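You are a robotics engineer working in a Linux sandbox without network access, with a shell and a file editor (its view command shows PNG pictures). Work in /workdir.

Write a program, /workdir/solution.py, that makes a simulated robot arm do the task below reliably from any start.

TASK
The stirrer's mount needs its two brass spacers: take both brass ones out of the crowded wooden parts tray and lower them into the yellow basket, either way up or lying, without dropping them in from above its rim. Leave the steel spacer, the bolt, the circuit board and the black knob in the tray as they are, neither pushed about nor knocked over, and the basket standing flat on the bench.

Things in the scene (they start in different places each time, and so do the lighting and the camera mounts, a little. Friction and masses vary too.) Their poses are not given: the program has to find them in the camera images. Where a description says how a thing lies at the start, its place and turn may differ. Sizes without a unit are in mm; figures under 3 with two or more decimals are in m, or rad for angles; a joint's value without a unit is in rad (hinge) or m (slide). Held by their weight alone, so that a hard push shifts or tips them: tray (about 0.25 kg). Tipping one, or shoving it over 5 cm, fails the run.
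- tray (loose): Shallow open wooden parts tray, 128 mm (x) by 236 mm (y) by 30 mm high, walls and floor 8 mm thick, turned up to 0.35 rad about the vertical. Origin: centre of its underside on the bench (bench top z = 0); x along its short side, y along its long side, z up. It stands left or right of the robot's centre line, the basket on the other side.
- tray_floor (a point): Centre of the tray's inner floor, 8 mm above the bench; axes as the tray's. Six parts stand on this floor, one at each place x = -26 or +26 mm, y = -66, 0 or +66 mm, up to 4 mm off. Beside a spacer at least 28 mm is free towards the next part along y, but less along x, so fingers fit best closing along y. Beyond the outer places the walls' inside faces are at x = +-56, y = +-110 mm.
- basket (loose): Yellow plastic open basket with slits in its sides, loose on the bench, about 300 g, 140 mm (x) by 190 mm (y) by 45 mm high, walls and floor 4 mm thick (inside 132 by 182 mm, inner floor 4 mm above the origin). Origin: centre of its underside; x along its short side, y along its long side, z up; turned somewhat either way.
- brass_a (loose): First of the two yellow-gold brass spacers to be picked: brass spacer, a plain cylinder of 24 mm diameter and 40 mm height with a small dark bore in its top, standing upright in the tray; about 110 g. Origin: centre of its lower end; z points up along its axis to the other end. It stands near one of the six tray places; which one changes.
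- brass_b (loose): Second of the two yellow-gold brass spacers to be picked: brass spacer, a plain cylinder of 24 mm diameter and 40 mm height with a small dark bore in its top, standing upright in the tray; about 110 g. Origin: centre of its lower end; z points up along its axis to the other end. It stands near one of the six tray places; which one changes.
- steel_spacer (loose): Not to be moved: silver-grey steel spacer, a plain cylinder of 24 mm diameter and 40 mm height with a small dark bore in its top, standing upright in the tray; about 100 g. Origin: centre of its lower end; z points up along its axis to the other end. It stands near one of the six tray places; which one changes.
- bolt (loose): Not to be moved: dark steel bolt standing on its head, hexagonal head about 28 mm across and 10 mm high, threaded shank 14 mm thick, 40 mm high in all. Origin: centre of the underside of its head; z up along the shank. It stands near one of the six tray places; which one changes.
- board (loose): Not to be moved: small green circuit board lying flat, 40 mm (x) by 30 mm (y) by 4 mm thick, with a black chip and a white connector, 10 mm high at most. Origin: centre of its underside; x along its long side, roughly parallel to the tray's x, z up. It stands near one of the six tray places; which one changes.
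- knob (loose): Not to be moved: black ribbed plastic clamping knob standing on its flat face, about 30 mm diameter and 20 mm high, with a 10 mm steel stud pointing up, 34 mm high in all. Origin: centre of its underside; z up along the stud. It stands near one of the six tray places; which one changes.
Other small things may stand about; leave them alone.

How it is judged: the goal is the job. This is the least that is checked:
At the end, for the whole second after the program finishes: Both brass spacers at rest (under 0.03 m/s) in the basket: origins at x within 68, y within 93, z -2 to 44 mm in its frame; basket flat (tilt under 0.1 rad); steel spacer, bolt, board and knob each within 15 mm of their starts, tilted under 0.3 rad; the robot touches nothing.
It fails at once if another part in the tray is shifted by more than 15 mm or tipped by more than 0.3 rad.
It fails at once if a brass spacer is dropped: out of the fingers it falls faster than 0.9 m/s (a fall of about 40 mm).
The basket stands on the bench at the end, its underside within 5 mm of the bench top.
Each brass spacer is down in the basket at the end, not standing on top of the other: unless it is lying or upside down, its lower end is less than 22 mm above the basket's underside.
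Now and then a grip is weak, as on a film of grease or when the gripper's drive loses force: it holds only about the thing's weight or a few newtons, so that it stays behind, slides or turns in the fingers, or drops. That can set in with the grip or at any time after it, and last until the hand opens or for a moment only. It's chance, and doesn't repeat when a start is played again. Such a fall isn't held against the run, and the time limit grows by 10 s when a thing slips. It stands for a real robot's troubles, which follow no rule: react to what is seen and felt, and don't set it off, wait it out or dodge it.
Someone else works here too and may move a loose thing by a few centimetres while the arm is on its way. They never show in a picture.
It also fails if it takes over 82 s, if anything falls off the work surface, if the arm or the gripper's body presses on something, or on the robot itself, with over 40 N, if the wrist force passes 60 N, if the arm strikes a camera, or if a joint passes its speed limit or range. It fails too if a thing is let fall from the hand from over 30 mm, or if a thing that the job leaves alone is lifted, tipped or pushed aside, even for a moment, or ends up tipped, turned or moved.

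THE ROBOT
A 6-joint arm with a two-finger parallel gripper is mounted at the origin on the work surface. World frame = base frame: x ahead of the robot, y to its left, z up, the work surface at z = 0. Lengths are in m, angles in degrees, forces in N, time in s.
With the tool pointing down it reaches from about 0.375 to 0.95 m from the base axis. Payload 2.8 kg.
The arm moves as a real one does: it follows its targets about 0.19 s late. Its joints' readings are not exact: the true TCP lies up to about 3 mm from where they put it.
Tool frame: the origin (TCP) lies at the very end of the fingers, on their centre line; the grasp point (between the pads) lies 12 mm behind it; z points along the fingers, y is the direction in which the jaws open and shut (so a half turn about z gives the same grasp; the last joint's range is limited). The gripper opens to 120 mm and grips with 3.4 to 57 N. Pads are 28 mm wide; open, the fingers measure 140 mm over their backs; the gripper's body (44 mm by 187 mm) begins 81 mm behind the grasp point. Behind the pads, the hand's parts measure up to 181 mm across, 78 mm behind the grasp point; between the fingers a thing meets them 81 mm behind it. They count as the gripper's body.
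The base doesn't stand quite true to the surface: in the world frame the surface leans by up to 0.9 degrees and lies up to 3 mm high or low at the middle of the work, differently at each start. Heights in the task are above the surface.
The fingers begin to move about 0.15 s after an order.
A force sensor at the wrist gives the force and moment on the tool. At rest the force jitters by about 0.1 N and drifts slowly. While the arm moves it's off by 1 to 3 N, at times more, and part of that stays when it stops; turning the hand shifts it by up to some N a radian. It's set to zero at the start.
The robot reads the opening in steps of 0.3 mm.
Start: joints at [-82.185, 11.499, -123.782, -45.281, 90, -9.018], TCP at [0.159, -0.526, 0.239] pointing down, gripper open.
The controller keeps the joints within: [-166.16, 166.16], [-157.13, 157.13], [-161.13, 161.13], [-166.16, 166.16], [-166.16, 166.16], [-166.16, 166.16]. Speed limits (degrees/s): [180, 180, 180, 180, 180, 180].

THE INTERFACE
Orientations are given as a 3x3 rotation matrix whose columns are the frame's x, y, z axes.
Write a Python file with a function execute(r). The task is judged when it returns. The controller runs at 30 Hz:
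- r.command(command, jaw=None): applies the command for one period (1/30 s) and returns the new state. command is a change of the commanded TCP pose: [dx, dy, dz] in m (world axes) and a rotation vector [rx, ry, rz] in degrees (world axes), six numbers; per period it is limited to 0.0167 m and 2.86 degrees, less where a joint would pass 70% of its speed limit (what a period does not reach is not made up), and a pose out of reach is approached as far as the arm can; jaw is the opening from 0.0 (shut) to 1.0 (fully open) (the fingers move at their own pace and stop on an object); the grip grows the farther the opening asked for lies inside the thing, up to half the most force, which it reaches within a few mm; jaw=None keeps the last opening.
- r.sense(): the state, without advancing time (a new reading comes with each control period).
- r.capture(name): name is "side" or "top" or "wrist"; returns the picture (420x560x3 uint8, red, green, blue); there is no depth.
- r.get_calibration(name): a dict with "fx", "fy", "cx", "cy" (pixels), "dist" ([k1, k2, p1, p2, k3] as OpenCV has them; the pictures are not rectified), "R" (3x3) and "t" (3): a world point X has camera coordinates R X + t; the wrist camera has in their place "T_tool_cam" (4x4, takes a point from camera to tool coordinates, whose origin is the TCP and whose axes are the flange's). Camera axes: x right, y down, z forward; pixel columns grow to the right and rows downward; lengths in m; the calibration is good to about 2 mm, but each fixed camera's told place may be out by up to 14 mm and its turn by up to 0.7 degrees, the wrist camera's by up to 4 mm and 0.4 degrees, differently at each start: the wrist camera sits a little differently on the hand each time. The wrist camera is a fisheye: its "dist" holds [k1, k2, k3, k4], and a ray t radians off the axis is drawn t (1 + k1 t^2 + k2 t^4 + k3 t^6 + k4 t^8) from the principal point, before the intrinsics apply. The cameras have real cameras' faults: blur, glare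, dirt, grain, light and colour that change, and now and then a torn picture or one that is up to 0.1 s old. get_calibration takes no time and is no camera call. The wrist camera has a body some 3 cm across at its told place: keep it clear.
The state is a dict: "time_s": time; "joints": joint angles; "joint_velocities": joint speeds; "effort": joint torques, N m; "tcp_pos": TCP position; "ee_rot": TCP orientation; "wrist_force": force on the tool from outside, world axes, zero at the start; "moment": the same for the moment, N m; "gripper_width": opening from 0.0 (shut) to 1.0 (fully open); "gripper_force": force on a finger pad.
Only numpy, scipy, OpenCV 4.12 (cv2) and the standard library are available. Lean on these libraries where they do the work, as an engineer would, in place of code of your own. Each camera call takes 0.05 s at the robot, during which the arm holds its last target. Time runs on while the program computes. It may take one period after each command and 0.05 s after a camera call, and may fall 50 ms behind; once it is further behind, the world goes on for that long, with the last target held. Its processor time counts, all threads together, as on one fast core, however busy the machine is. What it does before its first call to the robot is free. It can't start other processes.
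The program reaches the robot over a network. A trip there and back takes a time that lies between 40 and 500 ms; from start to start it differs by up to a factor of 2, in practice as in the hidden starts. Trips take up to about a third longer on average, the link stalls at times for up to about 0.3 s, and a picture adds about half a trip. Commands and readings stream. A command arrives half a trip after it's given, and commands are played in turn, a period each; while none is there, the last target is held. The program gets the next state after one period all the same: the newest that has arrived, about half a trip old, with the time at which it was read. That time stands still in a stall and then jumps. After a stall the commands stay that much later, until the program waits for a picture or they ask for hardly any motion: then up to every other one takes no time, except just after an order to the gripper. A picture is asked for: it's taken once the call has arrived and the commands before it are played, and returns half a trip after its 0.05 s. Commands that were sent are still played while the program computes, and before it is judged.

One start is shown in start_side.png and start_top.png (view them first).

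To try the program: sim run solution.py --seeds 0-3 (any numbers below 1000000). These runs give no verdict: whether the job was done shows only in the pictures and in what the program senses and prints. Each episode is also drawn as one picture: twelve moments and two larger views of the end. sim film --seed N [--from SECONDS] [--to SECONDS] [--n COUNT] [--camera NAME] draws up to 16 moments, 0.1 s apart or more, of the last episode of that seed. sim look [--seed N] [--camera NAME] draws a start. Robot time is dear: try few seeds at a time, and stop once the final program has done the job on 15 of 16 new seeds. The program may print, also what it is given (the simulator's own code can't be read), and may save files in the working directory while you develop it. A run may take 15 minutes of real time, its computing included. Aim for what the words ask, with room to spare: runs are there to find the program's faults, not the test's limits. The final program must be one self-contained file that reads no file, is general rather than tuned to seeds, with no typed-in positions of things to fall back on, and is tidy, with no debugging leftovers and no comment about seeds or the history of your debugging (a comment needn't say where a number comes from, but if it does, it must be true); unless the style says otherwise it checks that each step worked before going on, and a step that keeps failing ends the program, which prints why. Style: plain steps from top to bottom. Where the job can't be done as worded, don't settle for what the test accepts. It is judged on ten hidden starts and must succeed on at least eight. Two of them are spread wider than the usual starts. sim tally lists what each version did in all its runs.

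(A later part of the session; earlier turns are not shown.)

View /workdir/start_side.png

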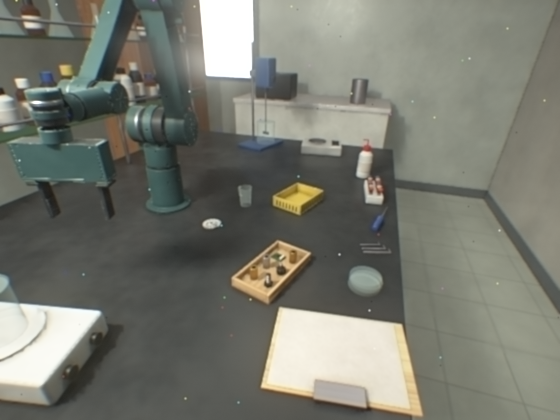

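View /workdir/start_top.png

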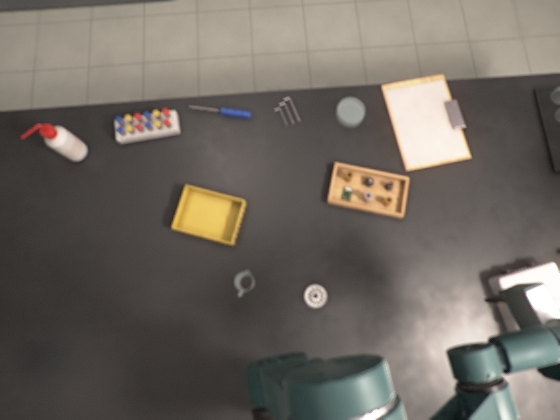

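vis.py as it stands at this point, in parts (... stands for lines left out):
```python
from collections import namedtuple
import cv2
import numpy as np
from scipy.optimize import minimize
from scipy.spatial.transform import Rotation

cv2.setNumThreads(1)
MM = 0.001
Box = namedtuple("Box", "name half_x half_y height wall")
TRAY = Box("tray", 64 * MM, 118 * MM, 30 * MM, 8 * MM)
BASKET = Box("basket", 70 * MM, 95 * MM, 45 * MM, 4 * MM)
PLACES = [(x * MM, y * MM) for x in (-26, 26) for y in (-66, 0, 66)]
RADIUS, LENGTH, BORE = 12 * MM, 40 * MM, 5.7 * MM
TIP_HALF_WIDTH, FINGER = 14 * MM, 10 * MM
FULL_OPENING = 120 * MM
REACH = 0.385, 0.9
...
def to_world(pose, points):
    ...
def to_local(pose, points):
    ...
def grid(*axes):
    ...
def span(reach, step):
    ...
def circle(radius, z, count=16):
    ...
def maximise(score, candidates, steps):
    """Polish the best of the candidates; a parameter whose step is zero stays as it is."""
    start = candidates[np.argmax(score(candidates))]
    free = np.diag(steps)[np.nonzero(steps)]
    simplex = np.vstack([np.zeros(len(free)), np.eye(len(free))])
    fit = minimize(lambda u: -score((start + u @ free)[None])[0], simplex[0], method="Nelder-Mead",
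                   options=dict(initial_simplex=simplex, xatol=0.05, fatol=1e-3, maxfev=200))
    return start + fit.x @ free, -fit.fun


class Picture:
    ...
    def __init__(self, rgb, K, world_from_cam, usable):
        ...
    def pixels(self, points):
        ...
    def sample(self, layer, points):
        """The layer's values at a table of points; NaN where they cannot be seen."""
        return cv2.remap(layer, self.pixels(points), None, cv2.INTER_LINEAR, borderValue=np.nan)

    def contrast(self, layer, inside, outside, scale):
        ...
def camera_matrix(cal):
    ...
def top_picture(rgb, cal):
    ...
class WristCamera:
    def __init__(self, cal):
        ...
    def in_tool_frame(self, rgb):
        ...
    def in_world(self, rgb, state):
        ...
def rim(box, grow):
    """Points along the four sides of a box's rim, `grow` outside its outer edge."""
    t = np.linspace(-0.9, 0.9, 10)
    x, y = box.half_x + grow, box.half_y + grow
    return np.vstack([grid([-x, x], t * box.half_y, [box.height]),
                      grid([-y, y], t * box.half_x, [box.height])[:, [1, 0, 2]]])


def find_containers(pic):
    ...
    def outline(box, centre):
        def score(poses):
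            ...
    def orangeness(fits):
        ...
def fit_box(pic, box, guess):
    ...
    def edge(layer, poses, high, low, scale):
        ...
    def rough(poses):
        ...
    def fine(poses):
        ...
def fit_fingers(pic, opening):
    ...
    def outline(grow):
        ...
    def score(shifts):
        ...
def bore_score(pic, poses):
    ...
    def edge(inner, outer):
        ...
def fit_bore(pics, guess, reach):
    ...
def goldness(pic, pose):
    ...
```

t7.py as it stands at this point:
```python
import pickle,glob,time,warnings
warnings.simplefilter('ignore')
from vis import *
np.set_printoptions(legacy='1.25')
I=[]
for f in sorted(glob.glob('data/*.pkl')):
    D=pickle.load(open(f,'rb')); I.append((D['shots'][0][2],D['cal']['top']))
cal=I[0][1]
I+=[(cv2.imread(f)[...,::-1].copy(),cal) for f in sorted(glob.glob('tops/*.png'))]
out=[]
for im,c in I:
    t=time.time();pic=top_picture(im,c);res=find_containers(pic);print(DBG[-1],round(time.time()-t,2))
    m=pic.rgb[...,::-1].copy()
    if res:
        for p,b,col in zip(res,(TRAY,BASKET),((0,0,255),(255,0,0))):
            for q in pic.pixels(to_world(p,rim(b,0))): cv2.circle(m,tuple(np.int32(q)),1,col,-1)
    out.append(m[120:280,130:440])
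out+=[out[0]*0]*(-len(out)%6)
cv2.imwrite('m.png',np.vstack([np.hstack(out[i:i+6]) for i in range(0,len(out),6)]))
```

```bash
cd /workdir; cat > solution.py <<'E'
"""Move the two brass spacers from the parts tray into the yellow basket.

The top camera finds tray and basket roughly; the wrist camera does the rest, by fitting the
known shapes to edges in its pictures. Read execute(), at the end, for the order of the steps.

A box's pose is (x, y, z of its underside, yaw). A spacer's pose is (x, y, z of its centre,
heading, pitch of its axis). Lengths are in m, angles in rad.
"""
from collections import namedtuple
from itertools import permutations, product

import cv2
import numpy as np
from scipy.ndimage import convolve1d
from scipy.optimize import minimize
from scipy.spatial.transform import Rotation

cv2.setNumThreads(1)
MM = 0.001

# The things.
Box = namedtuple("Box", "name half_x half_y height wall")
TRAY = Box("tray", 64 * MM, 118 * MM, 30 * MM, 8 * MM)
BASKET = Box("basket", 70 * MM, 95 * MM, 45 * MM, 4 * MM)
PLACES = [(x * MM, y * MM) for x in (-26, 26) for y in (-66, 0, 66)]
RADIUS, LENGTH, BORE = 12 * MM, 40 * MM, 5.7 * MM
PART_RADIUS = 17 * MM  # room kept round each place in the tray
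UPRIGHT = np.pi / 2

# The robot.
RATE = 30
REACH = 0.385, 0.9
FULL_OPENING, HALF_PAD, FINGER = 120 * MM, 14 * MM, 10 * MM
BLEED = 0.45 * MM  # a bright surface looks this much larger at its edges

# The plan.
CARRY = 95 * MM  # fingertip height at which even a spacer held by its very end clears everything
HOVER = 75 * MM  # fingertip height for the last look before a grasp
TEST_LIFT = 12 * MM
SQUEEZE = 4 * MM
TRIES = 4

Grasp = namedtuple("Grasp", "pos yaw width opening hang")  # hang: how far the spacer reaches below the fingertips


class Failure(Exception):
    """A step that keeps failing."""


# ---------------------------------------------------------------- geometry

def to_world(pose, points):
    """Points given in a pose's frame; a table of poses gives one row of points for each."""
    pose, points = np.asarray(pose)[..., :4], np.asarray(points)
    x, y, z, yaw = np.moveaxis(pose if points.ndim == 1 else pose[..., None, :], -1, 0)
    u, v, w = np.moveaxis(points, -1, 0)
    c, s = np.cos(yaw), np.sin(yaw)
    return np.stack([x + c * u - s * v, y + s * u + c * v, z + w], -1)


def to_local(pose, points):
    return to_world([0, 0, 0, -pose[3]], np.asarray(points)[..., :3] - pose[:3])


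def apart(a, b):
    """Horizontal distance."""
    return np.linalg.norm(np.asarray(a)[..., :2] - np.asarray(b)[..., :2], axis=-1)


def unit(v):
    return v / (np.linalg.norm(v, axis=-1, keepdims=True) + 1e-9)


def span(reach, step):
    n = round(reach / step)
    return step * np.arange(-n, n + 1)


def grid(*axes):
    return np.stack(np.meshgrid(*axes, indexing="ij"), -1).reshape(-1, len(axes))


def circle(radius, z, count=16):
    a = np.linspace(0, 2 * np.pi, count, endpoint=False)
    return np.c_[radius * np.cos(a), radius * np.sin(a), np.full(count, z)]


def rim(box, grow, along=np.linspace(-0.9, 0.9, 10)):
    """Points along the four sides of a box's rim, `grow` outside its outer edge."""
    x, y = box.half_x + grow, box.half_y + grow
    return np.vstack([grid([-x, x], along * box.half_y, [box.height]),
                      grid([-y, y], along * box.half_x, [box.height])[:, [1, 0, 2]]])


def is_over(box, pose, point):
    x, y, _ = np.abs(to_local(pose, point))
    return x < box.half_x and y < box.half_y


def axis_of(spacer):
    heading, pitch = spacer[..., 3], spacer[..., 4]
    return np.stack([np.cos(pitch) * np.cos(heading), np.cos(pitch) * np.sin(heading), np.sin(pitch)], -1)


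def half_height(pitch):
    return RADIUS * np.abs(np.cos(pitch)) + LENGTH / 2 * np.abs(np.sin(pitch))


def is_standing(spacer):
    return abs(np.sin(spacer[4])) > 0.95


def maximise(score, candidates, steps):
    """Polish the best of the candidates; a parameter whose step is zero stays as it is."""
    start = candidates[np.argmax(score(candidates))]
    free = np.diag(steps)[np.nonzero(steps)]
    simplex = np.vstack([np.zeros(len(free)), np.eye(len(free))])
    fit = minimize(lambda u: -score((start + u @ free)[None])[0], simplex[0], method="Nelder-Mead",
                   options=dict(initial_simplex=simplex, xatol=0.1, fatol=1e-3, maxfev=120))
    return start + fit.x @ free, -fit.fun


# ---------------------------------------------------------------- pictures

class Picture:
    """An undistorted picture and its camera's pose, as colour layers that are sampled at points in space."""

    def __init__(self, rgb, K, camera_pose, usable):
        self.P = (K @ np.linalg.inv(camera_pose)[:3]).astype(np.float32)
        self.eye = camera_pose[:3, 3]
        smooth = cv2.GaussianBlur(rgb.astype(np.float32), (0, 0), 0.8)
        smooth[usable == 0] = np.nan
        red, green, blue = cv2.split(np.log(smooth + 15))
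        self.bright = red
        self.warm = red - blue  # wood and basket against the bench
        self.gold = np.minimum(red, green) - blue  # brass against wood, steel and bench
        self.orange = red - green  # brass against the basket

    def sample(self, layer, points):
        """The layer's values at a table of points; NaN where they cannot be seen."""
        p = points.astype(np.float32) @ self.P[:, :3].T + self.P[:, 3]
        return cv2.remap(layer, p[..., :2] / p[..., 2:], None, cv2.INTER_LINEAR, borderValue=np.nan)

    def contrast(self, layer, high, low, scale):
        """Near 1 for each pair of points where the layer is clearly higher at `high` than at `low`."""
        return np.nan_to_num(np.tanh((self.sample(layer, high) - self.sample(layer, low)) / scale))

    def blobs(self, layer, centre, reach, size):
        """Points on the level of `centre` where a patch of about `size` stands out, the strongest first."""
        axis = span(reach, size / 8)
        points = (centre + grid(axis, axis, [0])).reshape(len(axis), len(axis), 3)
        plan = self.sample(layer, points)
        plan = np.nan_to_num(np.clip(plan - np.nanmedian(layer), -0.1, 1))
        patch = cv2.GaussianBlur(plan, (0, 0), 2.5) - 0.8 * cv2.GaussianBlur(plan, (0, 0), 6)
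        peaks = (patch == cv2.dilate(patch, np.ones((9, 9)))) & (patch > 0.005)
        return points[peaks][np.argsort(-patch[peaks])]


def camera_matrix(cal):
    return np.array([[cal["fx"], 0, cal["cx"]], [0, cal["fy"], cal["cy"]], [0, 0, 1]])


def top_picture(r):
    cal, rgb, inverse_pose = r.get_calibration("top"), r.capture("top"), np.eye(4)
    inverse_pose[:3] = np.c_[cal["R"], cal["t"]]
    K = camera_matrix(cal)
    return Picture(cv2.undistort(rgb, K, np.array(cal["dist"])), K, np.linalg.inv(inverse_pose), np.ones(rgb.shape[:2]))


class WristCamera:
    def __init__(self, cal):
        self.mount = np.array(cal["T_tool_cam"], float)
        self.K = np.array([[cal["fx"], 0, 360], [0, cal["fy"], 260], [0, 0, 1]])
        self.maps = cv2.fisheye.initUndistortRectifyMap(
            camera_matrix(cal), np.array(cal["dist"], float), np.eye(3), self.K, (720, 440), cv2.CV_32FC1)
        field = cv2.remap(np.ones((420, 560), np.uint8), *self.maps, cv2.INTER_NEAREST)
        self.field = cv2.erode(field, None, iterations=2)

    def in_tool_frame(self, rgb):
        return Picture(cv2.remap(rgb, *self.maps, cv2.INTER_LINEAR), self.K, self.mount, self.field)

    def in_world(self, rgb, state):
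        """The picture placed in the world, with the fingers and their carriers masked out."""
        tool = np.eye(4)
        tool[:3] = np.c_[state["ee_rot"], state["tcp_pos"]]
        usable, pad = self.field.copy(), state["gripper_width"] * FULL_OPENING / 2
        finger = grid([-15 * MM, 15 * MM], [pad - MM, pad + 12 * MM], [MM, -90 * MM])
        carrier = grid([-22 * MM, 22 * MM], [pad - MM, pad + 60 * MM], [-70 * MM, -90 * MM])
        for corners, side in product((finger, carrier), (-1, 1)):
            p = np.c_[corners * [1, side, 1], np.ones(8)] @ (self.K @ np.linalg.inv(self.mount)[:3]).T
            cv2.fillConvexPoly(usable, cv2.convexHull(np.int32(p[:, :2] / p[:, 2:])), 0)
        return Picture(cv2.remap(rgb, *self.maps, cv2.INTER_LINEAR), self.K, tool @ self.mount, usable)


# ---------------------------------------------------------------- shape fits; each returns (pose, quality up to 1)

def fit_both_boxes(pic):
    """Rough poses of (tray, basket) in the top picture: the warm-coloured slabs that fit their outlines best."""
    warm = cv2.GaussianBlur(pic.warm, (0, 0), 1)
    blobs = pic.blobs(warm, np.array([0, 0, TRAY.height]), REACH[1], 0.14)
    centres = [p for p in blobs if REACH[0] < apart(p, [0, 0]) < REACH[1]][:5]
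    shifts = grid(span(63 * MM, 7 * MM), span(63 * MM, 7 * MM), [0], span(1.2, 0.1))

    def outline(box, centre):
        def score(poses):
            c = pic.contrast(warm, to_world(poses, rim(box, -8 * MM)), to_world(poses, rim(box, 8 * MM)), 0.25)
            sides = c.reshape(len(poses), 4, -1).mean(2)
            return (sides.mean(1) + sides.min(1)) / 2
        return maximise(score, np.r_[centre[:2], 0, 0] + shifts, [3 * MM, 3 * MM, 0, 0.05])

    fits = [(outline(TRAY, centre), outline(BASKET, centre)) for centre in centres]
    pairs = [((tray, basket), np.sqrt(max(p, 0) * max(q, 0)))
             for ((tray, p), _), (_, (basket, q)) in permutations(fits, 2) if apart(tray, basket) > 0.12]
    return max(pairs, key=lambda pair: pair[1], default=(None, 0))


def fit_box(pic, box, guess):
    """A box in a wrist picture: found by its colour, then fitted to both edges of its rim."""
    colour = pic.gold if box is BASKET else pic.warm + pic.bright

    def edge(layer, poses, high, low):
        return pic.contrast(layer, to_world(poses, rim(box, high)), to_world(poses, rim(box, low)), 0.3).mean(1)

    def rim_edges(poses):
        outer = edge(pic.bright, poses, BLEED - MM, BLEED + MM)
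        inner = edge(pic.bright, poses, MM - box.wall, -MM - box.wall)
        return (2 * outer + inner) / 3

    shifts = grid(span(65 * MM, 5 * MM), span(65 * MM, 5 * MM), [0], span(0.36, 0.06))
    pose, _ = maximise(lambda poses: edge(colour, poses, -4 * MM, 4 * MM), guess + shifts, [2 * MM, 2 * MM, 0, 0.02])
    shifts = grid(span(6 * MM, MM), span(6 * MM, MM), span(10 * MM, 2.5 * MM), span(0.03, 0.015))
    return maximise(rim_edges, pose + shifts, [MM / 2, MM / 2, MM, 0.005])


def fit_fingers(pic, opening):
    """How far from their true place the dark fingertips appear, in the tool frame."""
    front, back = HALF_PAD - BLEED, opening / 2 + FINGER - BLEED

    def outline(grow):
        one = np.vstack([grid([front + grow], back - np.linspace(1, 5, 6) * MM, [0]),
                         grid([front], [back + grow], -np.linspace(2, 12, 6) * MM)])
        return np.vstack([one, one * [1, -1, 1]])

    light, dark = outline(0.6 * MM), outline(-0.6 * MM)
    reach = span(6 * MM, 0.6 * MM)
    return maximise(lambda s: pic.contrast(pic.bright, s[:, None] + light, s[:, None] + dark, 0.5).mean(1),
                    grid(reach, reach, reach), [0.3 * MM] * 3)


def bore_score(pic, spacers):
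    """Near 1 where the dark bore of a standing spacer lies within its brighter top."""
    def edge(inner, outer):
        high, low = (to_world(spacers, circle(radius, LENGTH / 2)) for radius in (outer, inner))
        return np.sort(pic.contrast(pic.bright, high, low, 0.3), 1)[:, :10].mean(1)
    return (edge(BORE - MM, BORE + MM) + edge(2 * MM, 10 * MM)) / 2


def fit_bore(pics, guess, reach):
    """A standing spacer near the guess; with several pictures its height is fitted too."""
    rise = 2 * MM if len(pics) > 1 else 0
    shifts = grid(span(reach, MM), span(reach, MM), np.unique([-rise, 0, rise]), [0], [0])
    return maximise(lambda spacers: np.mean([bore_score(pic, spacers) for pic in pics], 0),
                    np.r_[guess[:3], 0, UPRIGHT] + shifts, [MM / 2, MM / 2, rise / 2, 0, 0])


def goldness(pic, spacer):
    """Gold tint of a standing spacer's top and visible side, less a share of its surroundings' tint."""
    ring, eye = circle(RADIUS, 0, 24), to_local(spacer, pic.eye)[:2]
    facing = ring[ring[:, :2] @ unit(eye) > RADIUS / 2]
    metal = np.vstack([circle(9 * MM, LENGTH / 2, 32)] + [facing + [0, 0, z * MM] for z in (-4, 3, 10, 17)])
    on, around = (pic.sample(pic.gold, to_world(spacer, points)[None]) for points in (metal, circle(23 * MM, 0, 32)))
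    if np.isnan(on).all() or np.isnan(around).all():
        return 0.0
    return np.nanmean(on) - 0.5 * np.nanmedian(around)


def silhouette_score(pic, layer, spacers, band):
    """Near 1 where the layer is higher just inside a spacer's silhouette than just outside, all round."""
    centre, axis = spacers[:, None, :3], axis_of(spacers)[:, None]
    ray = unit(centre - pic.eye)
    across = unit(np.cross(axis, ray))
    along = np.cross(ray, across)
    foreshortening = np.abs((axis * ray).sum(-1, keepdims=True))
    half_length = LENGTH / 2 * (axis * along).sum(-1, keepdims=True)
    t = np.linspace(-0.8, 0.8, 6)[:, None]
    bulge = np.sqrt(1 - t ** 2)
    side = t * half_length * along + RADIUS * across
    end = (half_length + RADIUS * foreshortening * bulge) * along + RADIUS * t * across
    end_normal = unit(bulge * along + foreshortening * t * across)
    side_normal = np.broadcast_to(across, side.shape)
    points = centre + np.concatenate([side, -side, end, -end], 1)
    normals = np.concatenate([side_normal, -side_normal, end_normal, -end_normal], 1)
    c = pic.contrast(layer, points - band * normals, points + band * normals, 0.12)
    sides = c.reshape(len(spacers), 4, -1).mean(2)
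    return (2 * sides.mean(1) + sides.min(1)) / 3


def fit_silhouette(pics, colour, near, floor):
    """A spacer of the named colour layer that lies, leans or stands on the floor close to a point."""
    def score(band):
        return lambda spacers: np.mean([silhouette_score(p, getattr(p, colour), spacers, band) for p in pics], 0)

    turns = np.vstack([grid(np.arange(12) * np.pi / 12, [0]), grid(np.arange(12) * np.pi / 6, [0.6]), [0, UPRIGHT]])
    shifts = grid(span(16 * MM, 4 * MM), span(16 * MM, 4 * MM))
    spacers = np.array([[*(near[:2] + shift), floor + half_height(turn[1]), *turn] for turn in turns for shift in shifts])
    spacer, _ = maximise(score(3.5 * MM), spacers, [2 * MM, 2 * MM, 0, 0.1, 0.1])
    return maximise(score(1.8 * MM), spacer[None], [MM, MM, MM * (len(pics) > 1), 0.06, 0.1])


def fit_brass(pics, colour, near, floor):
    """A brass spacer in any pose close to a point: by its bore if that faces up, else by its silhouette."""
    spacer, quality = fit_bore(pics, np.r_[near[:2], floor + LENGTH / 2], 16 * MM)
    if quality > 0.8 and np.mean([goldness(pic, spacer) for pic in pics]) > 0.06:
        return spacer, quality
    return fit_silhouette(pics, colour, near, floor)


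# ---------------------------------------------------------------- the arm

def pointing_down(yaw):
    c, s = np.cos(yaw), np.sin(yaw)
    return np.array([[c, s, 0], [s, -c, 0], [0, 0, -1]])


class Arm:
    """Keeps track of the commanded pose, so that moves can be given in world coordinates."""

    def __init__(self, r):
        self.r = r
        self.camera = WristCamera(r.get_calibration("wrist"))
        self.state = r.sense()
        self.rest_force = np.zeros(3)
        self.adopt_measured_pose()

    def adopt_measured_pose(self):
        self.pos, self.rot = np.array(self.state["tcp_pos"]), np.array(self.state["ee_rot"])

    @property
    def opening(self):
        return self.state["gripper_width"] * FULL_OPENING

    @property
    def push(self):
        """Upward force on the hand since it last rested in the air."""
        return self.state["wrist_force"][2] - self.rest_force[2]

    @property
    def lag(self):
        return np.linalg.norm(self.state["tcp_pos"] - self.pos)

    def step(self, shift=(0, 0, 0), turn=(0, 0, 0), opening=None):
        self.state = self.r.command(np.r_[shift, turn], None if opening is None else float(opening / FULL_OPENING))
        self.pos = self.pos + shift
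        self.rot = Rotation.from_rotvec(turn, degrees=True).as_matrix() @ self.rot

    def wait(self, seconds, until=lambda: False, opening=None):
        """Hold still; True as soon as `until` is."""
        for _ in range(round(seconds * RATE)):
            self.step(opening=opening)
            if until():
                return True
        return False

    def move(self, *waypoints, yaw=None, opening=None, speed=0.3, stop=lambda: False):
        """Follow the waypoints with rounded corners and smooth ends; False if `stop` cut the move short."""
        points = np.vstack([self.pos, *waypoints])
        travelled = np.r_[0, np.cumsum(np.linalg.norm(np.diff(points, axis=0), axis=1) + 1e-9)]
        goal = self.rot if yaw is None else pointing_down(yaw)
        turn = Rotation.from_matrix(goal @ self.rot.T).as_rotvec(degrees=True)
        share = np.linspace(0, 1, int(RATE * max(travelled[-1] / speed, np.linalg.norm(turn) / 60)) + 2)
        path = np.column_stack([np.interp(share * travelled[-1], travelled, axis) for axis in points.T])
        radius = apart(path, [0, 0])
        path[1:, :2] *= (np.clip(radius, *REACH) / radius)[1:, None]
        ramp = np.hanning(5 + 2 * int(18 * speed))
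        steps = np.pad(np.diff(np.c_[path, share[:, None] * turn], axis=0), [(len(ramp) // 2 - 1,) * 2, (0, 0)])
        for step in convolve1d(steps, ramp / ramp.sum(), axis=0, mode="constant"):
            self.step(step[:3], step[3:], opening)
            if stop():
                return False
        return True

    def move_z(self, z, **how):
        return self.move(np.r_[self.pos[:2], z], **how)

    def feel_down(self, lowest):
        """Creep down until something pushes back, then take the pressure off; False if nothing does."""
        def touching():
            return self.push > 3.5
        if self.move_z(lowest, speed=7 * MM, stop=touching):
            self.wait(1.2, until=lambda: touching() or self.lag < 0.4 * MM)
        if not touching():
            return False
        self.move_z(self.state["tcp_pos"][2], speed=0.05)
        return True

    def photo(self):
        """A wrist picture taken at rest in the air."""
        self.wait(0.45)
        for _ in range(4):
            rgb, self.state = self.r.capture("wrist"), self.r.sense()
            if np.abs(self.state["joint_velocities"]).max() < 2:
                break
            self.wait(0.15)
        self.rest_force = np.array(self.state["wrist_force"])
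        return rgb

    def look(self):
        pic = self.camera.in_world(self.photo(), self.state)
        if self.lag > 4 * MM and not self.wait(0.8, until=lambda: self.lag < 2 * MM):
            self.adopt_measured_pose()
        return pic

    def look_from(self, pose, offset, opening=FULL_OPENING):
        """A picture taken with the fingertips at an offset in a pose's frame, and the hand turned like it."""
        self.move(to_world(pose, offset), yaw=pose[3], opening=opening)
        return self.look()


# ---------------------------------------------------------------- what is known of the scene

class Scene:
    def __init__(self, tray, basket):
        self.tray, self.basket = tray, basket
        self.parts = []  # the parts to be left alone
        self.waiting = []  # brass spacers that have not been touched yet
        self.delivered = []  # brass spacers in the basket, with their positions in its frame

    def in_basket(self, point):
        return is_over(BASKET, self.basket, point)

    def floor(self, point):
        """Height of whatever a spacer at this point rests on."""
        for box, pose in ((TRAY, self.tray), (BASKET, self.basket)):
            if is_over(box, pose, point):
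                return pose[2] + box.wall
        return np.average([self.tray[2], self.basket[2]], weights=[apart(point, self.basket), apart(point, self.tray)])

    def fit(self, pics, near):
        return fit_brass(pics, "orange" if self.in_basket(near) else "gold", near, self.floor(near))

    def deliver(self, spacer):
        half = axis_of(spacer) * LENGTH / 3
        self.delivered.append(to_local(self.basket, [spacer[:3] - half, spacer[:3], spacer[:3] + half]))

    def is_known(self, point):
        known = self.parts + self.waiting + [to_world(self.basket, points[1]) for points in self.delivered]
        return any(apart(point, thing) < 15 * MM for thing in known)

    def obstacles(self):
        """Everything the fingers must keep clear of, as rows of discs (x, y, z, radius)."""
        discs = [[*part[:3], PART_RADIUS] for part in self.parts] + [[*spacer[:3], RADIUS] for spacer in self.waiting]
        discs += [[*p, RADIUS + 2 * MM] for points in self.delivered for p in to_world(self.basket, points)]
        for box, pose in ((TRAY, self.tray), (BASKET, self.basket)):
            discs += [[*p, box.wall / 2] for p in to_world(pose, rim(box, -box.wall / 2, np.linspace(-0.95, 0.95, 50)))]
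        return np.array(discs)


def clearance(discs, hand, half_x, near, far):
    """Gap between the discs and the two strips |x| < half_x, near < |y| < far of the hand's frame."""
    x, y, _ = np.abs(to_local(hand, discs)).T
    dx, dy = x - half_x, np.maximum(near - y, y - far)
    return np.min(np.hypot(np.maximum(dx, 0), np.maximum(dy, 0)) + np.minimum(np.maximum(dx, dy), 0) - discs[:, 3])


def plan_grasp(scene, spacer):
    """The grasp that leaves the fingers most room, the plainest one being preferred."""
    if is_standing(spacer):
        grips = [(scene.tray[3] + turn, 2 * RADIUS, abs(turn) * MM) for turn in span(np.pi / 2, np.pi / 12)]
    else:
        grips = [(spacer[3], 2 * RADIUS, 0)]
        if abs(np.sin(spacer[4])) < 0.25:
            grips.append((spacer[3] + np.pi / 2, LENGTH, 2 * MM))
    height = max(spacer[2] - 8 * MM, scene.floor(spacer) + 5 * MM)
    hang = height - spacer[2] + half_height(spacer[4])
    discs, options = scene.obstacles(), []
    for (yaw, width, cost), shift, gap in product(grips, span(8 * MM, 4 * MM), np.array([9, 6, 4]) * MM):
        yaw = (yaw + np.pi / 2) % np.pi - np.pi / 2
        pos = to_world([*spacer[:2], height, yaw], [shift, 0, 0])
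        room = clearance(discs, np.r_[pos, yaw], HALF_PAD, width / 2, width / 2 + gap + FINGER)
        if room > 0:
            options.append((min(room, gap) - cost - abs(shift) / 3, Grasp(pos, yaw, width, width + 2 * gap, hang)))
    if not options:
        raise Failure("there is no room for the fingers beside a brass spacer")
    return max(options, key=lambda option: option[0])[1]


def plan_spot(scene, grasp):
    """Where in the basket, in its frame, spacer and fingers have most room; the far end is filled first."""
    discs = scene.obstacles()

    def merit(spot):
        hand = np.r_[to_world(scene.basket, spot), scene.basket[3]]
        return clearance(discs, hand, 22 * MM, -RADIUS, grasp.width / 2 + 7 * MM + FINGER) + 0.01 * apart(hand, scene.tray)

    return max(grid(span(36 * MM, 12 * MM), np.array([-52, -43, -34, 34, 43, 52]) * MM, [0]), key=merit)


def plan_route(scene, start, goal):
    """Waypoints that go round by the tray's long side, if the straight way leads over other parts."""
    here, there = to_local(scene.tray, start), to_local(scene.tray, goal)
    x = np.copysign(TRAY.half_x + RADIUS, here[0])
    side, corner = to_world(scene.tray, [[x, here[1], here[2]], [x, np.copysign(TRAY.half_y, there[1]), here[2]]])
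    for route in ([goal], [side, goal]):
        line = np.vstack([np.linspace(a, b, 60) for a, b in zip([start] + route, route)])
        if all(apart(line, thing).min() > 36 * MM for thing in scene.parts + scene.waiting):
            return route
    return [side, corner, goal]


# ---------------------------------------------------------------- the steps

def find_boxes(r):
    for _ in range(TRIES):
        poses, quality = fit_both_boxes(top_picture(r))
        if quality > 0.35:
            return poses
    raise Failure("the top camera does not show both tray and basket")


def measure_box(arm, box, pose, opening=FULL_OPENING):
    """Pose of a box, and the picture of it, taken with the camera inside its outline."""
    for attempt in range(TRIES):
        pic = arm.look_from(pose, [-0.05, 0, 0.16 + 0.03 * attempt], opening)
        fit, quality = fit_box(pic, box, pose)
        if quality > 0.3:
            pose = fit
            if is_over(box, pose, pic.eye):
                return pose, pic
    raise Failure(f"the wrist camera does not find the {box.name}")


def calibrate_camera(arm, basket):
    """Correct the wrist camera's told place by where the fingertips appear against the basket."""
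    for attempt in range(TRIES):
        arm.move(to_world(basket, [0.008 * attempt, 0, 0.085]), yaw=basket[3], opening=(90 - 8 * attempt) * MM)
        shift, quality = fit_fingers(arm.camera.in_tool_frame(arm.photo()), arm.opening)
        if quality > 0.35 and np.abs(shift).max() < 7 * MM:
            arm.camera.mount[:3, 3] -= shift
            return basket - np.r_[arm.rot @ -shift, 0]
    raise Failure("the wrist camera does not show the fingertips")


def survey_tray(arm, scene):
    """Tell the two brass spacers from the other parts, looking from more sides until they stand out."""
    scene.tray, pic = measure_box(arm, TRAY, scene.tray)
    pics, towards_basket = [pic], np.sign(to_local(scene.tray, scene.basket)[1])
    for x, y in [(-45, -45), (-45, 45), (-90, 0), (-15, 0)]:
        pics.append(arm.look_from(scene.tray, [x * MM, towards_basket * y * MM, 0.12]))
        if len(pics) < 3:
            continue
        ranked = []
        for place in to_world(scene.tray, [[*xy, TRAY.wall + LENGTH / 2] for xy in PLACES]):
            spacer, quality = fit_bore(pics, place, 7 * MM)
            ranked.append((np.mean([goldness(pic, spacer) for pic in pics]) + 0.5 * (quality - 1), quality, spacer, place))
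        ranked.sort(key=lambda entry: -entry[0])
        brassiness, quality, spacers, places = zip(*ranked)
        if min(quality[:2]) > 0.6 and brassiness[1] - brassiness[2] > 0.08:
            scene.waiting = sorted(spacers[:2], key=lambda spacer: apart(spacer, scene.basket))
            scene.parts = list(places[2:])
            return
    raise Failure("two brass spacers cannot be told from the other parts")


def spot_stray(scene, pic):
    """The best match in the picture for a brass spacer that is not accounted for, or None."""
    level = np.r_[pic.eye[:2], scene.floor(pic.eye) + RADIUS]
    outside = [p for p in pic.blobs(pic.gold, level, 0.35, 2 * RADIUS) if not scene.in_basket(p)]
    inside = [p for p in pic.blobs(pic.orange, level, 0.35, 2 * RADIUS) if scene.in_basket(p)]
    fits = [scene.fit([pic], p) for points in (outside, inside) for p in [p for p in points if not scene.is_known(p)][:5]]
    fits = [(spacer, quality) for spacer, quality in fits if quality > 0.4 and not scene.is_known(spacer)]
    return max(fits, key=lambda fit: fit[1])[0] if fits else None


def search(arm, scene, where):
    """Find a spacer that was last known to be near `where`, and measure it from two sides."""
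    for x, y, z in [(-0.06, 0, 0.2), (0.07, 0, 0.28), (-0.17, 0, 0.28), (-0.06, 0.15, 0.2), (-0.06, -0.15, 0.2)]:
        spacer = spot_stray(scene, arm.look_from([*where[:2], 0, 0], [x, y, z]))
        if spacer is None:
            continue
        if scene.in_basket(spacer):
            return spacer
        pics = [arm.look_from([*spacer[:3], 0], [-0.06, side * 0.03, 0.11]) for side in (-1, 1)]
        spacer, quality = scene.fit(pics, spacer)
        if quality > 0.35 and not scene.is_known(spacer):
            return spacer
    raise Failure("a brass spacer is lost and cannot be found")


def aim(arm, scene, spacer):
    """Hover over the spacer until a fresh picture agrees with its pose; the grasp, or None if it is not there."""
    for back in (0, 0, 30 * MM):
        grasp = plan_grasp(scene, spacer)
        pic = arm.look_from([*grasp.pos[:2], scene.floor(spacer), grasp.yaw], [-back, 0, HOVER], grasp.opening)
        seen, quality = fit_brass([pic], "gold", spacer, spacer[2] - half_height(spacer[4]))
        if quality > 0.35 and not scene.is_known(seen):
            if apart(seen, spacer) < 3 * MM:
                return grasp._replace(pos=grasp.pos + np.r_[seen[:2] - spacer[:2], 0] / 2)
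            spacer = seen
    return None


def slide_in_hand(arm, pic, grasp, spacer):
    """How far a standing spacer has slid down between the fingers, or None if its bore is not in sight."""
    offset = to_local([*grasp.pos, grasp.yaw], spacer)
    tip, ahead = arm.state["tcp_pos"], arm.rot[:, 0]
    held = np.r_[tip + offset[0] * ahead + [0, 0, offset[2]], np.arctan2(ahead[1], ahead[0]), UPRIGHT]
    shifts = grid([0], span(1.5 * MM, 0.5 * MM), np.arange(-26, 4) * MM)
    spacers = np.c_[to_world(held, shifts), np.tile(held[3:], (len(shifts), 1))]
    scores = bore_score(pic, spacers)
    return -shifts[scores.argmax(), 2] if scores.max() > 0.6 else None


def let_go(arm, opening, rise_to):
    if not arm.wait(2, until=lambda: arm.opening > opening - 3 * MM, opening=opening):
        raise Failure("the gripper does not open")
    arm.move_z(rise_to, speed=0.15)


def pick_up(arm, scene, spacer, grasp):
    """Grasp the spacer and lift it a little; True if it comes along firmly, else it is left where it was."""
    hover = arm.pos[2]
    if not arm.move(np.r_[grasp.pos[:2], hover], speed=0.1) or not arm.move(grasp.pos, speed=0.07, stop=lambda: arm.push > 7) \
            or not arm.wait(1.5, until=lambda: arm.lag < 1.5 * MM) or arm.push > 7:
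        print("the fingers met something on the way down")
        arm.move_z(hover, speed=0.1)
        return False
    arm.wait(1.3, until=lambda: arm.state["gripper_force"] > 20, opening=grasp.width - SQUEEZE)
    if abs(arm.opening - grasp.width) < 2.5 * MM:
        arm.move_z(grasp.pos[2] + TEST_LIFT, speed=0.04)
        slide = slide_in_hand(arm, arm.look(), grasp, spacer) or 0
        if is_held(arm, grasp) and slide < 4 * MM and arm.state["gripper_force"] > 12:
            return True
        arm.feel_down(grasp.pos[2] + max(slide, 0))
    print("the grip does not hold")
    let_go(arm, grasp.opening, hover)
    return False


def is_held(arm, grasp):
    return arm.opening > grasp.width - 2.5 * MM


def carry(arm, scene, grasp):
    """Lift the spacer and bring it over the basket; False if it drops on the way."""
    def dropped():
        return not is_held(arm, grasp)

    height = max(scene.tray[2], scene.basket[2]) + CARRY
    if not arm.move_z(height, speed=0.12, stop=dropped):
        return False
    goal = np.r_[to_world(scene.basket, plan_spot(scene, grasp))[:2], height]
    return arm.move(*plan_route(scene, arm.pos, goal), yaw=scene.basket[3], speed=0.18, stop=dropped)


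def set_down(arm, scene, spacer, grasp):
    """Check where the basket is now, lower the spacer onto its floor and let go, unless it drops first."""
    for _ in range(TRIES):
        pic = arm.look()
        if not is_held(arm, grasp):
            return
        basket, quality = fit_box(pic, BASKET, scene.basket)
        if quality > 0.2 and apart(basket, scene.basket) < 8 * MM:
            break
        if quality > 0.2:
            scene.basket = np.r_[basket[:2], scene.basket[2], basket[3]]
        arm.move(np.r_[to_world(scene.basket, plan_spot(scene, grasp))[:2], arm.pos[2]], yaw=scene.basket[3], speed=0.1)
    else:
        raise Failure("the basket cannot be made out below the hand")

    # Without a sight of the bore, a standing spacer may have slid any distance.
    slide = slide_in_hand(arm, pic, grasp, spacer) if is_standing(spacer) else 4 * MM
    landing, top = scene.floor(arm.pos) + grasp.hang, arm.pos[2]
    arm.move_z(landing + (26 * MM if slide is None else max(slide, 0)) + 5 * MM, speed=0.07, stop=lambda: arm.push > 7)
    if not arm.feel_down(landing - 4 * MM) and is_held(arm, grasp):
        print("no touch was felt at the height of the basket's floor")
    let_go(arm, grasp.width + 14 * MM, top)


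def deliver(arm, scene, spacer):
    """Bring one spacer into the basket; after a slip, find it again and start over."""
    for _ in range(TRIES):
        grasp = aim(arm, scene, spacer)
        where = spacer
        if grasp is not None:
            if not pick_up(arm, scene, spacer, grasp):
                continue
            if carry(arm, scene, grasp):
                set_down(arm, scene, spacer, grasp)
            else:
                print("a spacer dropped on the way")
            where = arm.state["tcp_pos"]
            arm.move_z(max(arm.pos[2], scene.floor(where) + HOVER), speed=0.15)
        spacer = search(arm, scene, where)
        if scene.in_basket(spacer):
            scene.deliver(spacer)
            return
    raise Failure(f"a brass spacer is not in the basket after {TRIES} tries")


def execute(r):
    arm = Arm(r)
    try:
        # 1. Find tray and basket roughly.
        scene = Scene(*find_boxes(r))

        # 2. Go to the basket. The pose read at the start is not quite the commanded one; at rest it is.
        arm.move(to_world(scene.basket, [-0.05, 0, 0.16]), yaw=scene.basket[3], speed=0.35)
        arm.wait(1.0)
        arm.photo()
        arm.adopt_measured_pose()

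        # 3. Measure the basket, and calibrate the wrist camera against it.
        scene.basket, _ = measure_box(arm, BASKET, scene.basket)
        scene.basket = calibrate_camera(arm, scene.basket)

        # 4. Find the brass spacers in the tray.
        survey_tray(arm, scene)

        # 5. Move them over one at a time; each counts only once it is seen in the basket.
        while scene.waiting:
            deliver(arm, scene, scene.waiting.pop(0))
        print("done: both brass spacers were seen in the basket")
    except Failure as why:
        print(f"stopped: {why}")
E
python3 - <<'E'
s=open('/workdir/solution.py').read()
s=s.replace("return basket - np.r_[arm.rot @ -shift, 0]","return basket - np.r_[arm.rot @ shift, 0]")
open('/workdir/solution.py','w').write(s)
E
cat > t8.py <<'E'
import pickle,glob,time,warnings
from solution import *
np.set_printoptions(precision=1,suppress=True,linewidth=170,legacy='1.25')
U=np.array([1e3,1e3,1e3,57.3,57.3])
class R:
    def __init__(s,im,c): s.im=im;s.c=c
    def get_calibration(s,n): return s.c
    def capture(s,n): return s.im
def px(pic,P):
    p=P@pic.P[:,:3].T+pic.P[:,3]; return p[...,:2]/p[...,2:]
def draw(m,pic,sp,col):
    a=axis_of(sp); s=unit(np.cross(a,[.3,.5,.1])); t=np.cross(a,s); th=np.linspace(0,6.28,24)[:,None]
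    P=np.vstack([sp[:3]+e*.02*a+.012*(np.cos(th)*s+np.sin(th)*t) for e in(-1,1)])
    cv2.polylines(m,[cv2.convexHull(np.int32(px(pic,P)))],True,col)
if __name__=='__main__':
  out=[]
  for f in sorted(glob.glob('data/[de]_*.pkl')):
    D=pickle.load(open(f,'rb'));S={s[1]:s for s in D['shots']}
    if f.endswith('8295.pkl'): continue
    (T,B),q=fit_both_boxes(top_picture(R(S['top'][2],D['cal']['top'])))
    cam=WristCamera(D['cal']['wrist'])
    sh,q=fit_fingers(cam.in_tool_frame(S['fing'][2]),S['fing'][3]['gripper_width']*.12);cam.mount[:3,3]-=sh
    P={k:cam.in_world(v[2],v[3]) for k,v in S.items() if k!='top'}
    B,qb=fit_box(P['b1'],BASKET,B);T,qt=fit_box(P['t0'],TRAY,T); sc=Scene(T,B)
    print(f,sh*1e3,round(q,2),round(qb,2),round(qt,2))
    class A:
        i=0
        def look_from(s,*a): s.i+=1; return P[['t0','t-1','t+1'][s.i-1]]
    survey_tray(A(),sc)
    for k in S:
        if k[0]=='s' or k=='end':
            if k=='s00': 
                first=min(sc.waiting,key=lambda s:apart(s,S['s01'][3]['tcp_pos']+S['s01'][3]['ee_rot'][:,0]*.06)); sc.waiting=[w for w in sc.waiting if w is not first]
            if k=='s10': sc.waiting=[]; sc.parts+=[sp]
            t=time.time();sp=spot_stray(sc,P[k]);dt=time.time()-t
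            m=cv2.remap(S[k][2],*cam.maps,cv2.INTER_LINEAR)[...,::-1].copy()
            if sp is not None: draw(m,P[k],sp,(255,0,255)); print('  ',k,sp*U,round(sc.fit([P[k]],sp)[1],2),round(dt,2))
            else: print('  ',k,None)
            if k[-1]=='2' and sp is not None:
                sp,q=sc.fit([P[k],P[k[:2]+'1']],sp); print('    both',sp*U,round(q,2),round(sc.floor(sp)*1e3,1))
                try: print('   ',plan_grasp(sc,sp))
                except Failure as e: print(e)
            out.append(m[40:340,205:515])
  out+=[out[0]*0]*(-len(out)%6)
  cv2.imwrite('m.png',np.vstack([np.hstack(out[i:i+6]) for i in range(0,len(out),6)]))
  cal=D['cal']['top']
  print([round(fit_both_boxes(top_picture(R(cv2.imread(f)[...,::-1].copy(),cal)))[1],2) for f in sorted(glob.glob('tops/*.png'))])
E
python3 t8.py
```

View /workdir/m.png

```text
data/d_4827.pkl [-3.   2.   1.7] 0.82 0.82 0.84
   s00 [531.  171.5  24.2  32.   31.8] 0.47 0.26
   s01 [533.3 171.5  24.2  58.7  34. ] 0.56 0.27
   s02 [543.1 167.8  15.  167.1   1. ] 0.54 0.27
    both [529.1 167.5  18.2  28.1   6.5] 0.49 3.0
there is no room for the fingers beside a brass spacer
   s10 [ 463.8 -256.9   23.6   -5.2   49.5] 0.63 0.51
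   s11 [ 453.6 -375.7   19.1    0.3   31.8] 0.21 0.54
   s12 [ 465.3 -254.9   23.6    0.7   34.8] 0.7 0.4
    both [ 461.8 -256.3   14.2   -6.8   -6.9] 0.71 2.4
    Grasp(pos=array([ 0.5, -0.3,  0. ]), yaw=-0.11789744196057783, width=0.024, opening=0.042, hang=0.00748970248532695)
data/d_5094.pkl [ 1.6  0.4 -2.3] 0.63 0.84 0.86
   s00 [ 482.2 -259.3   21.6   70.7    2.1] 0.94 0.23
   s01 [ 481.5 -258.6   21.6   70.6    9.5] 0.97 0.27
   s02 [ 483.1 -260.    30.8   54.8   53.5] 0.96 0.25
    both [ 481.5 -259.2   21.9   70.     8.1] 0.97 9.6
    Grasp(pos=array([ 0.5, -0.3,  0. ]), yaw=1.2221069763988588, width=0.024, opening=0.032, hang=0.0073704012522430844)
   s10 [ 435.2 -318.1   30.8    3.    33.8] 0.41 0.27
   s11 [ 443.1 -314.9   30.8  119.5   37.2] 0.41 0.26
   s12 None
data/d_5781.pkl [-0.8 -0.6 -0.4] 0.66 0.78 0.78
   s00 [589.6 422.5  27.2 292.5  40.6] 0.82 0.26
   s01 [586.4 434.6  26.    0.   90. ] 0.82 0.22
   s02 [588.6 425.1  27.2 110.6  30.4] 0.66 0.27
    both [586.1 435.   22.    0.   90. ] 0.8 6.0
    Grasp(pos=array([0.6, 0.4, 0. ]), yaw=0.2249970683369995, width=0.024, opening=0.042, hang=0.012)
   s10 [ 627.1 -268.8   20.3  165.6   44.4] 0.67 0.54
   s11 [ 618.9 -269.7   20.3   31.4   43.2] 0.74 0.42
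   s12 [ 493.6 -106.1   20.3  305.3   49.2] 0.74 0.43
    both [ 493.3 -104.9   20.1   62.1   53.1] 0.65 -0.9
    Grasp(pos=array([ 0.5, -0.1,  0. ]), yaw=1.0839664910302407, width=0.024, opening=0.042, hang=0.015199749901276476)
data/d_6644.pkl [-2.3 -1.7  3.4] 0.59 0.81 0.86
   s00 [643.4 211.4  21.2  80.3  20.6] 0.86 0.49
   s01 [642.  211.1  21.2  85.2  -8.4] 0.9 0.29
   s02 [642.6 209.5  21.2  84.3  -4.2] 0.95 0.29
    both [642.2 210.8  20.1  81.6  13.9] 0.92 9.2
there is no room for the fingers beside a brass spacer
   s10 [540.6 262.6  13.5 166.8 -10. ] 0.99 0.28
   s11 [538.3 262.4  13.5 165.5  -2.5] 0.99 0.26
   s12 [540.4 263.2  22.7  -5.8  36.9] 0.97 0.27
    both [538.  262.4  14.2 166.3   0.9] 0.98 1.5
    Grasp(pos=array([0.5, 0.3, 0. ]), yaw=-0.2391487041878424, width=0.024, opening=0.042, hang=0.004629858897443204)
data/e_4649.pkl [-0.1 -0.3  0.2] 0.64 0.8 0.83
   end [640.4 270.4  29.1   0.   90. ] 0.99 0.35
data/e_5617.pkl [2.9 1.7 2.7] 0.85 0.84 0.86
   end None
data/e_5797.pkl [0.6 0.7 4.8] 0.66 0.83 0.88
   end [ 521.3 -177.2   28.8    0.    90. ] 1.0 0.48
data/e_6298.pkl [ 0.  2. -2.] 0.75 0.81 0.87
   end [583.8 -44.7  30.  327.   37.8] 0.43 0.88
[0.75, 0.75, 0.85, 0.58, 0.76, 0.79, 0.87, 0.76, 0.82, 0.64, 0.81, 0.81, 0.82, 0.8, 0.78, 0.7, 0.52, 0.84, 0.68, 0.67, 0.78, 0.82, 0.83, 0.75, 0.78, 0.76, 0.81, 0.79, 0.8, 0.8, 0.83, 0.82, 0.75, 0.86, 0.81, 0.8, 0.77, 0.86, 0.85, 0.81]
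```

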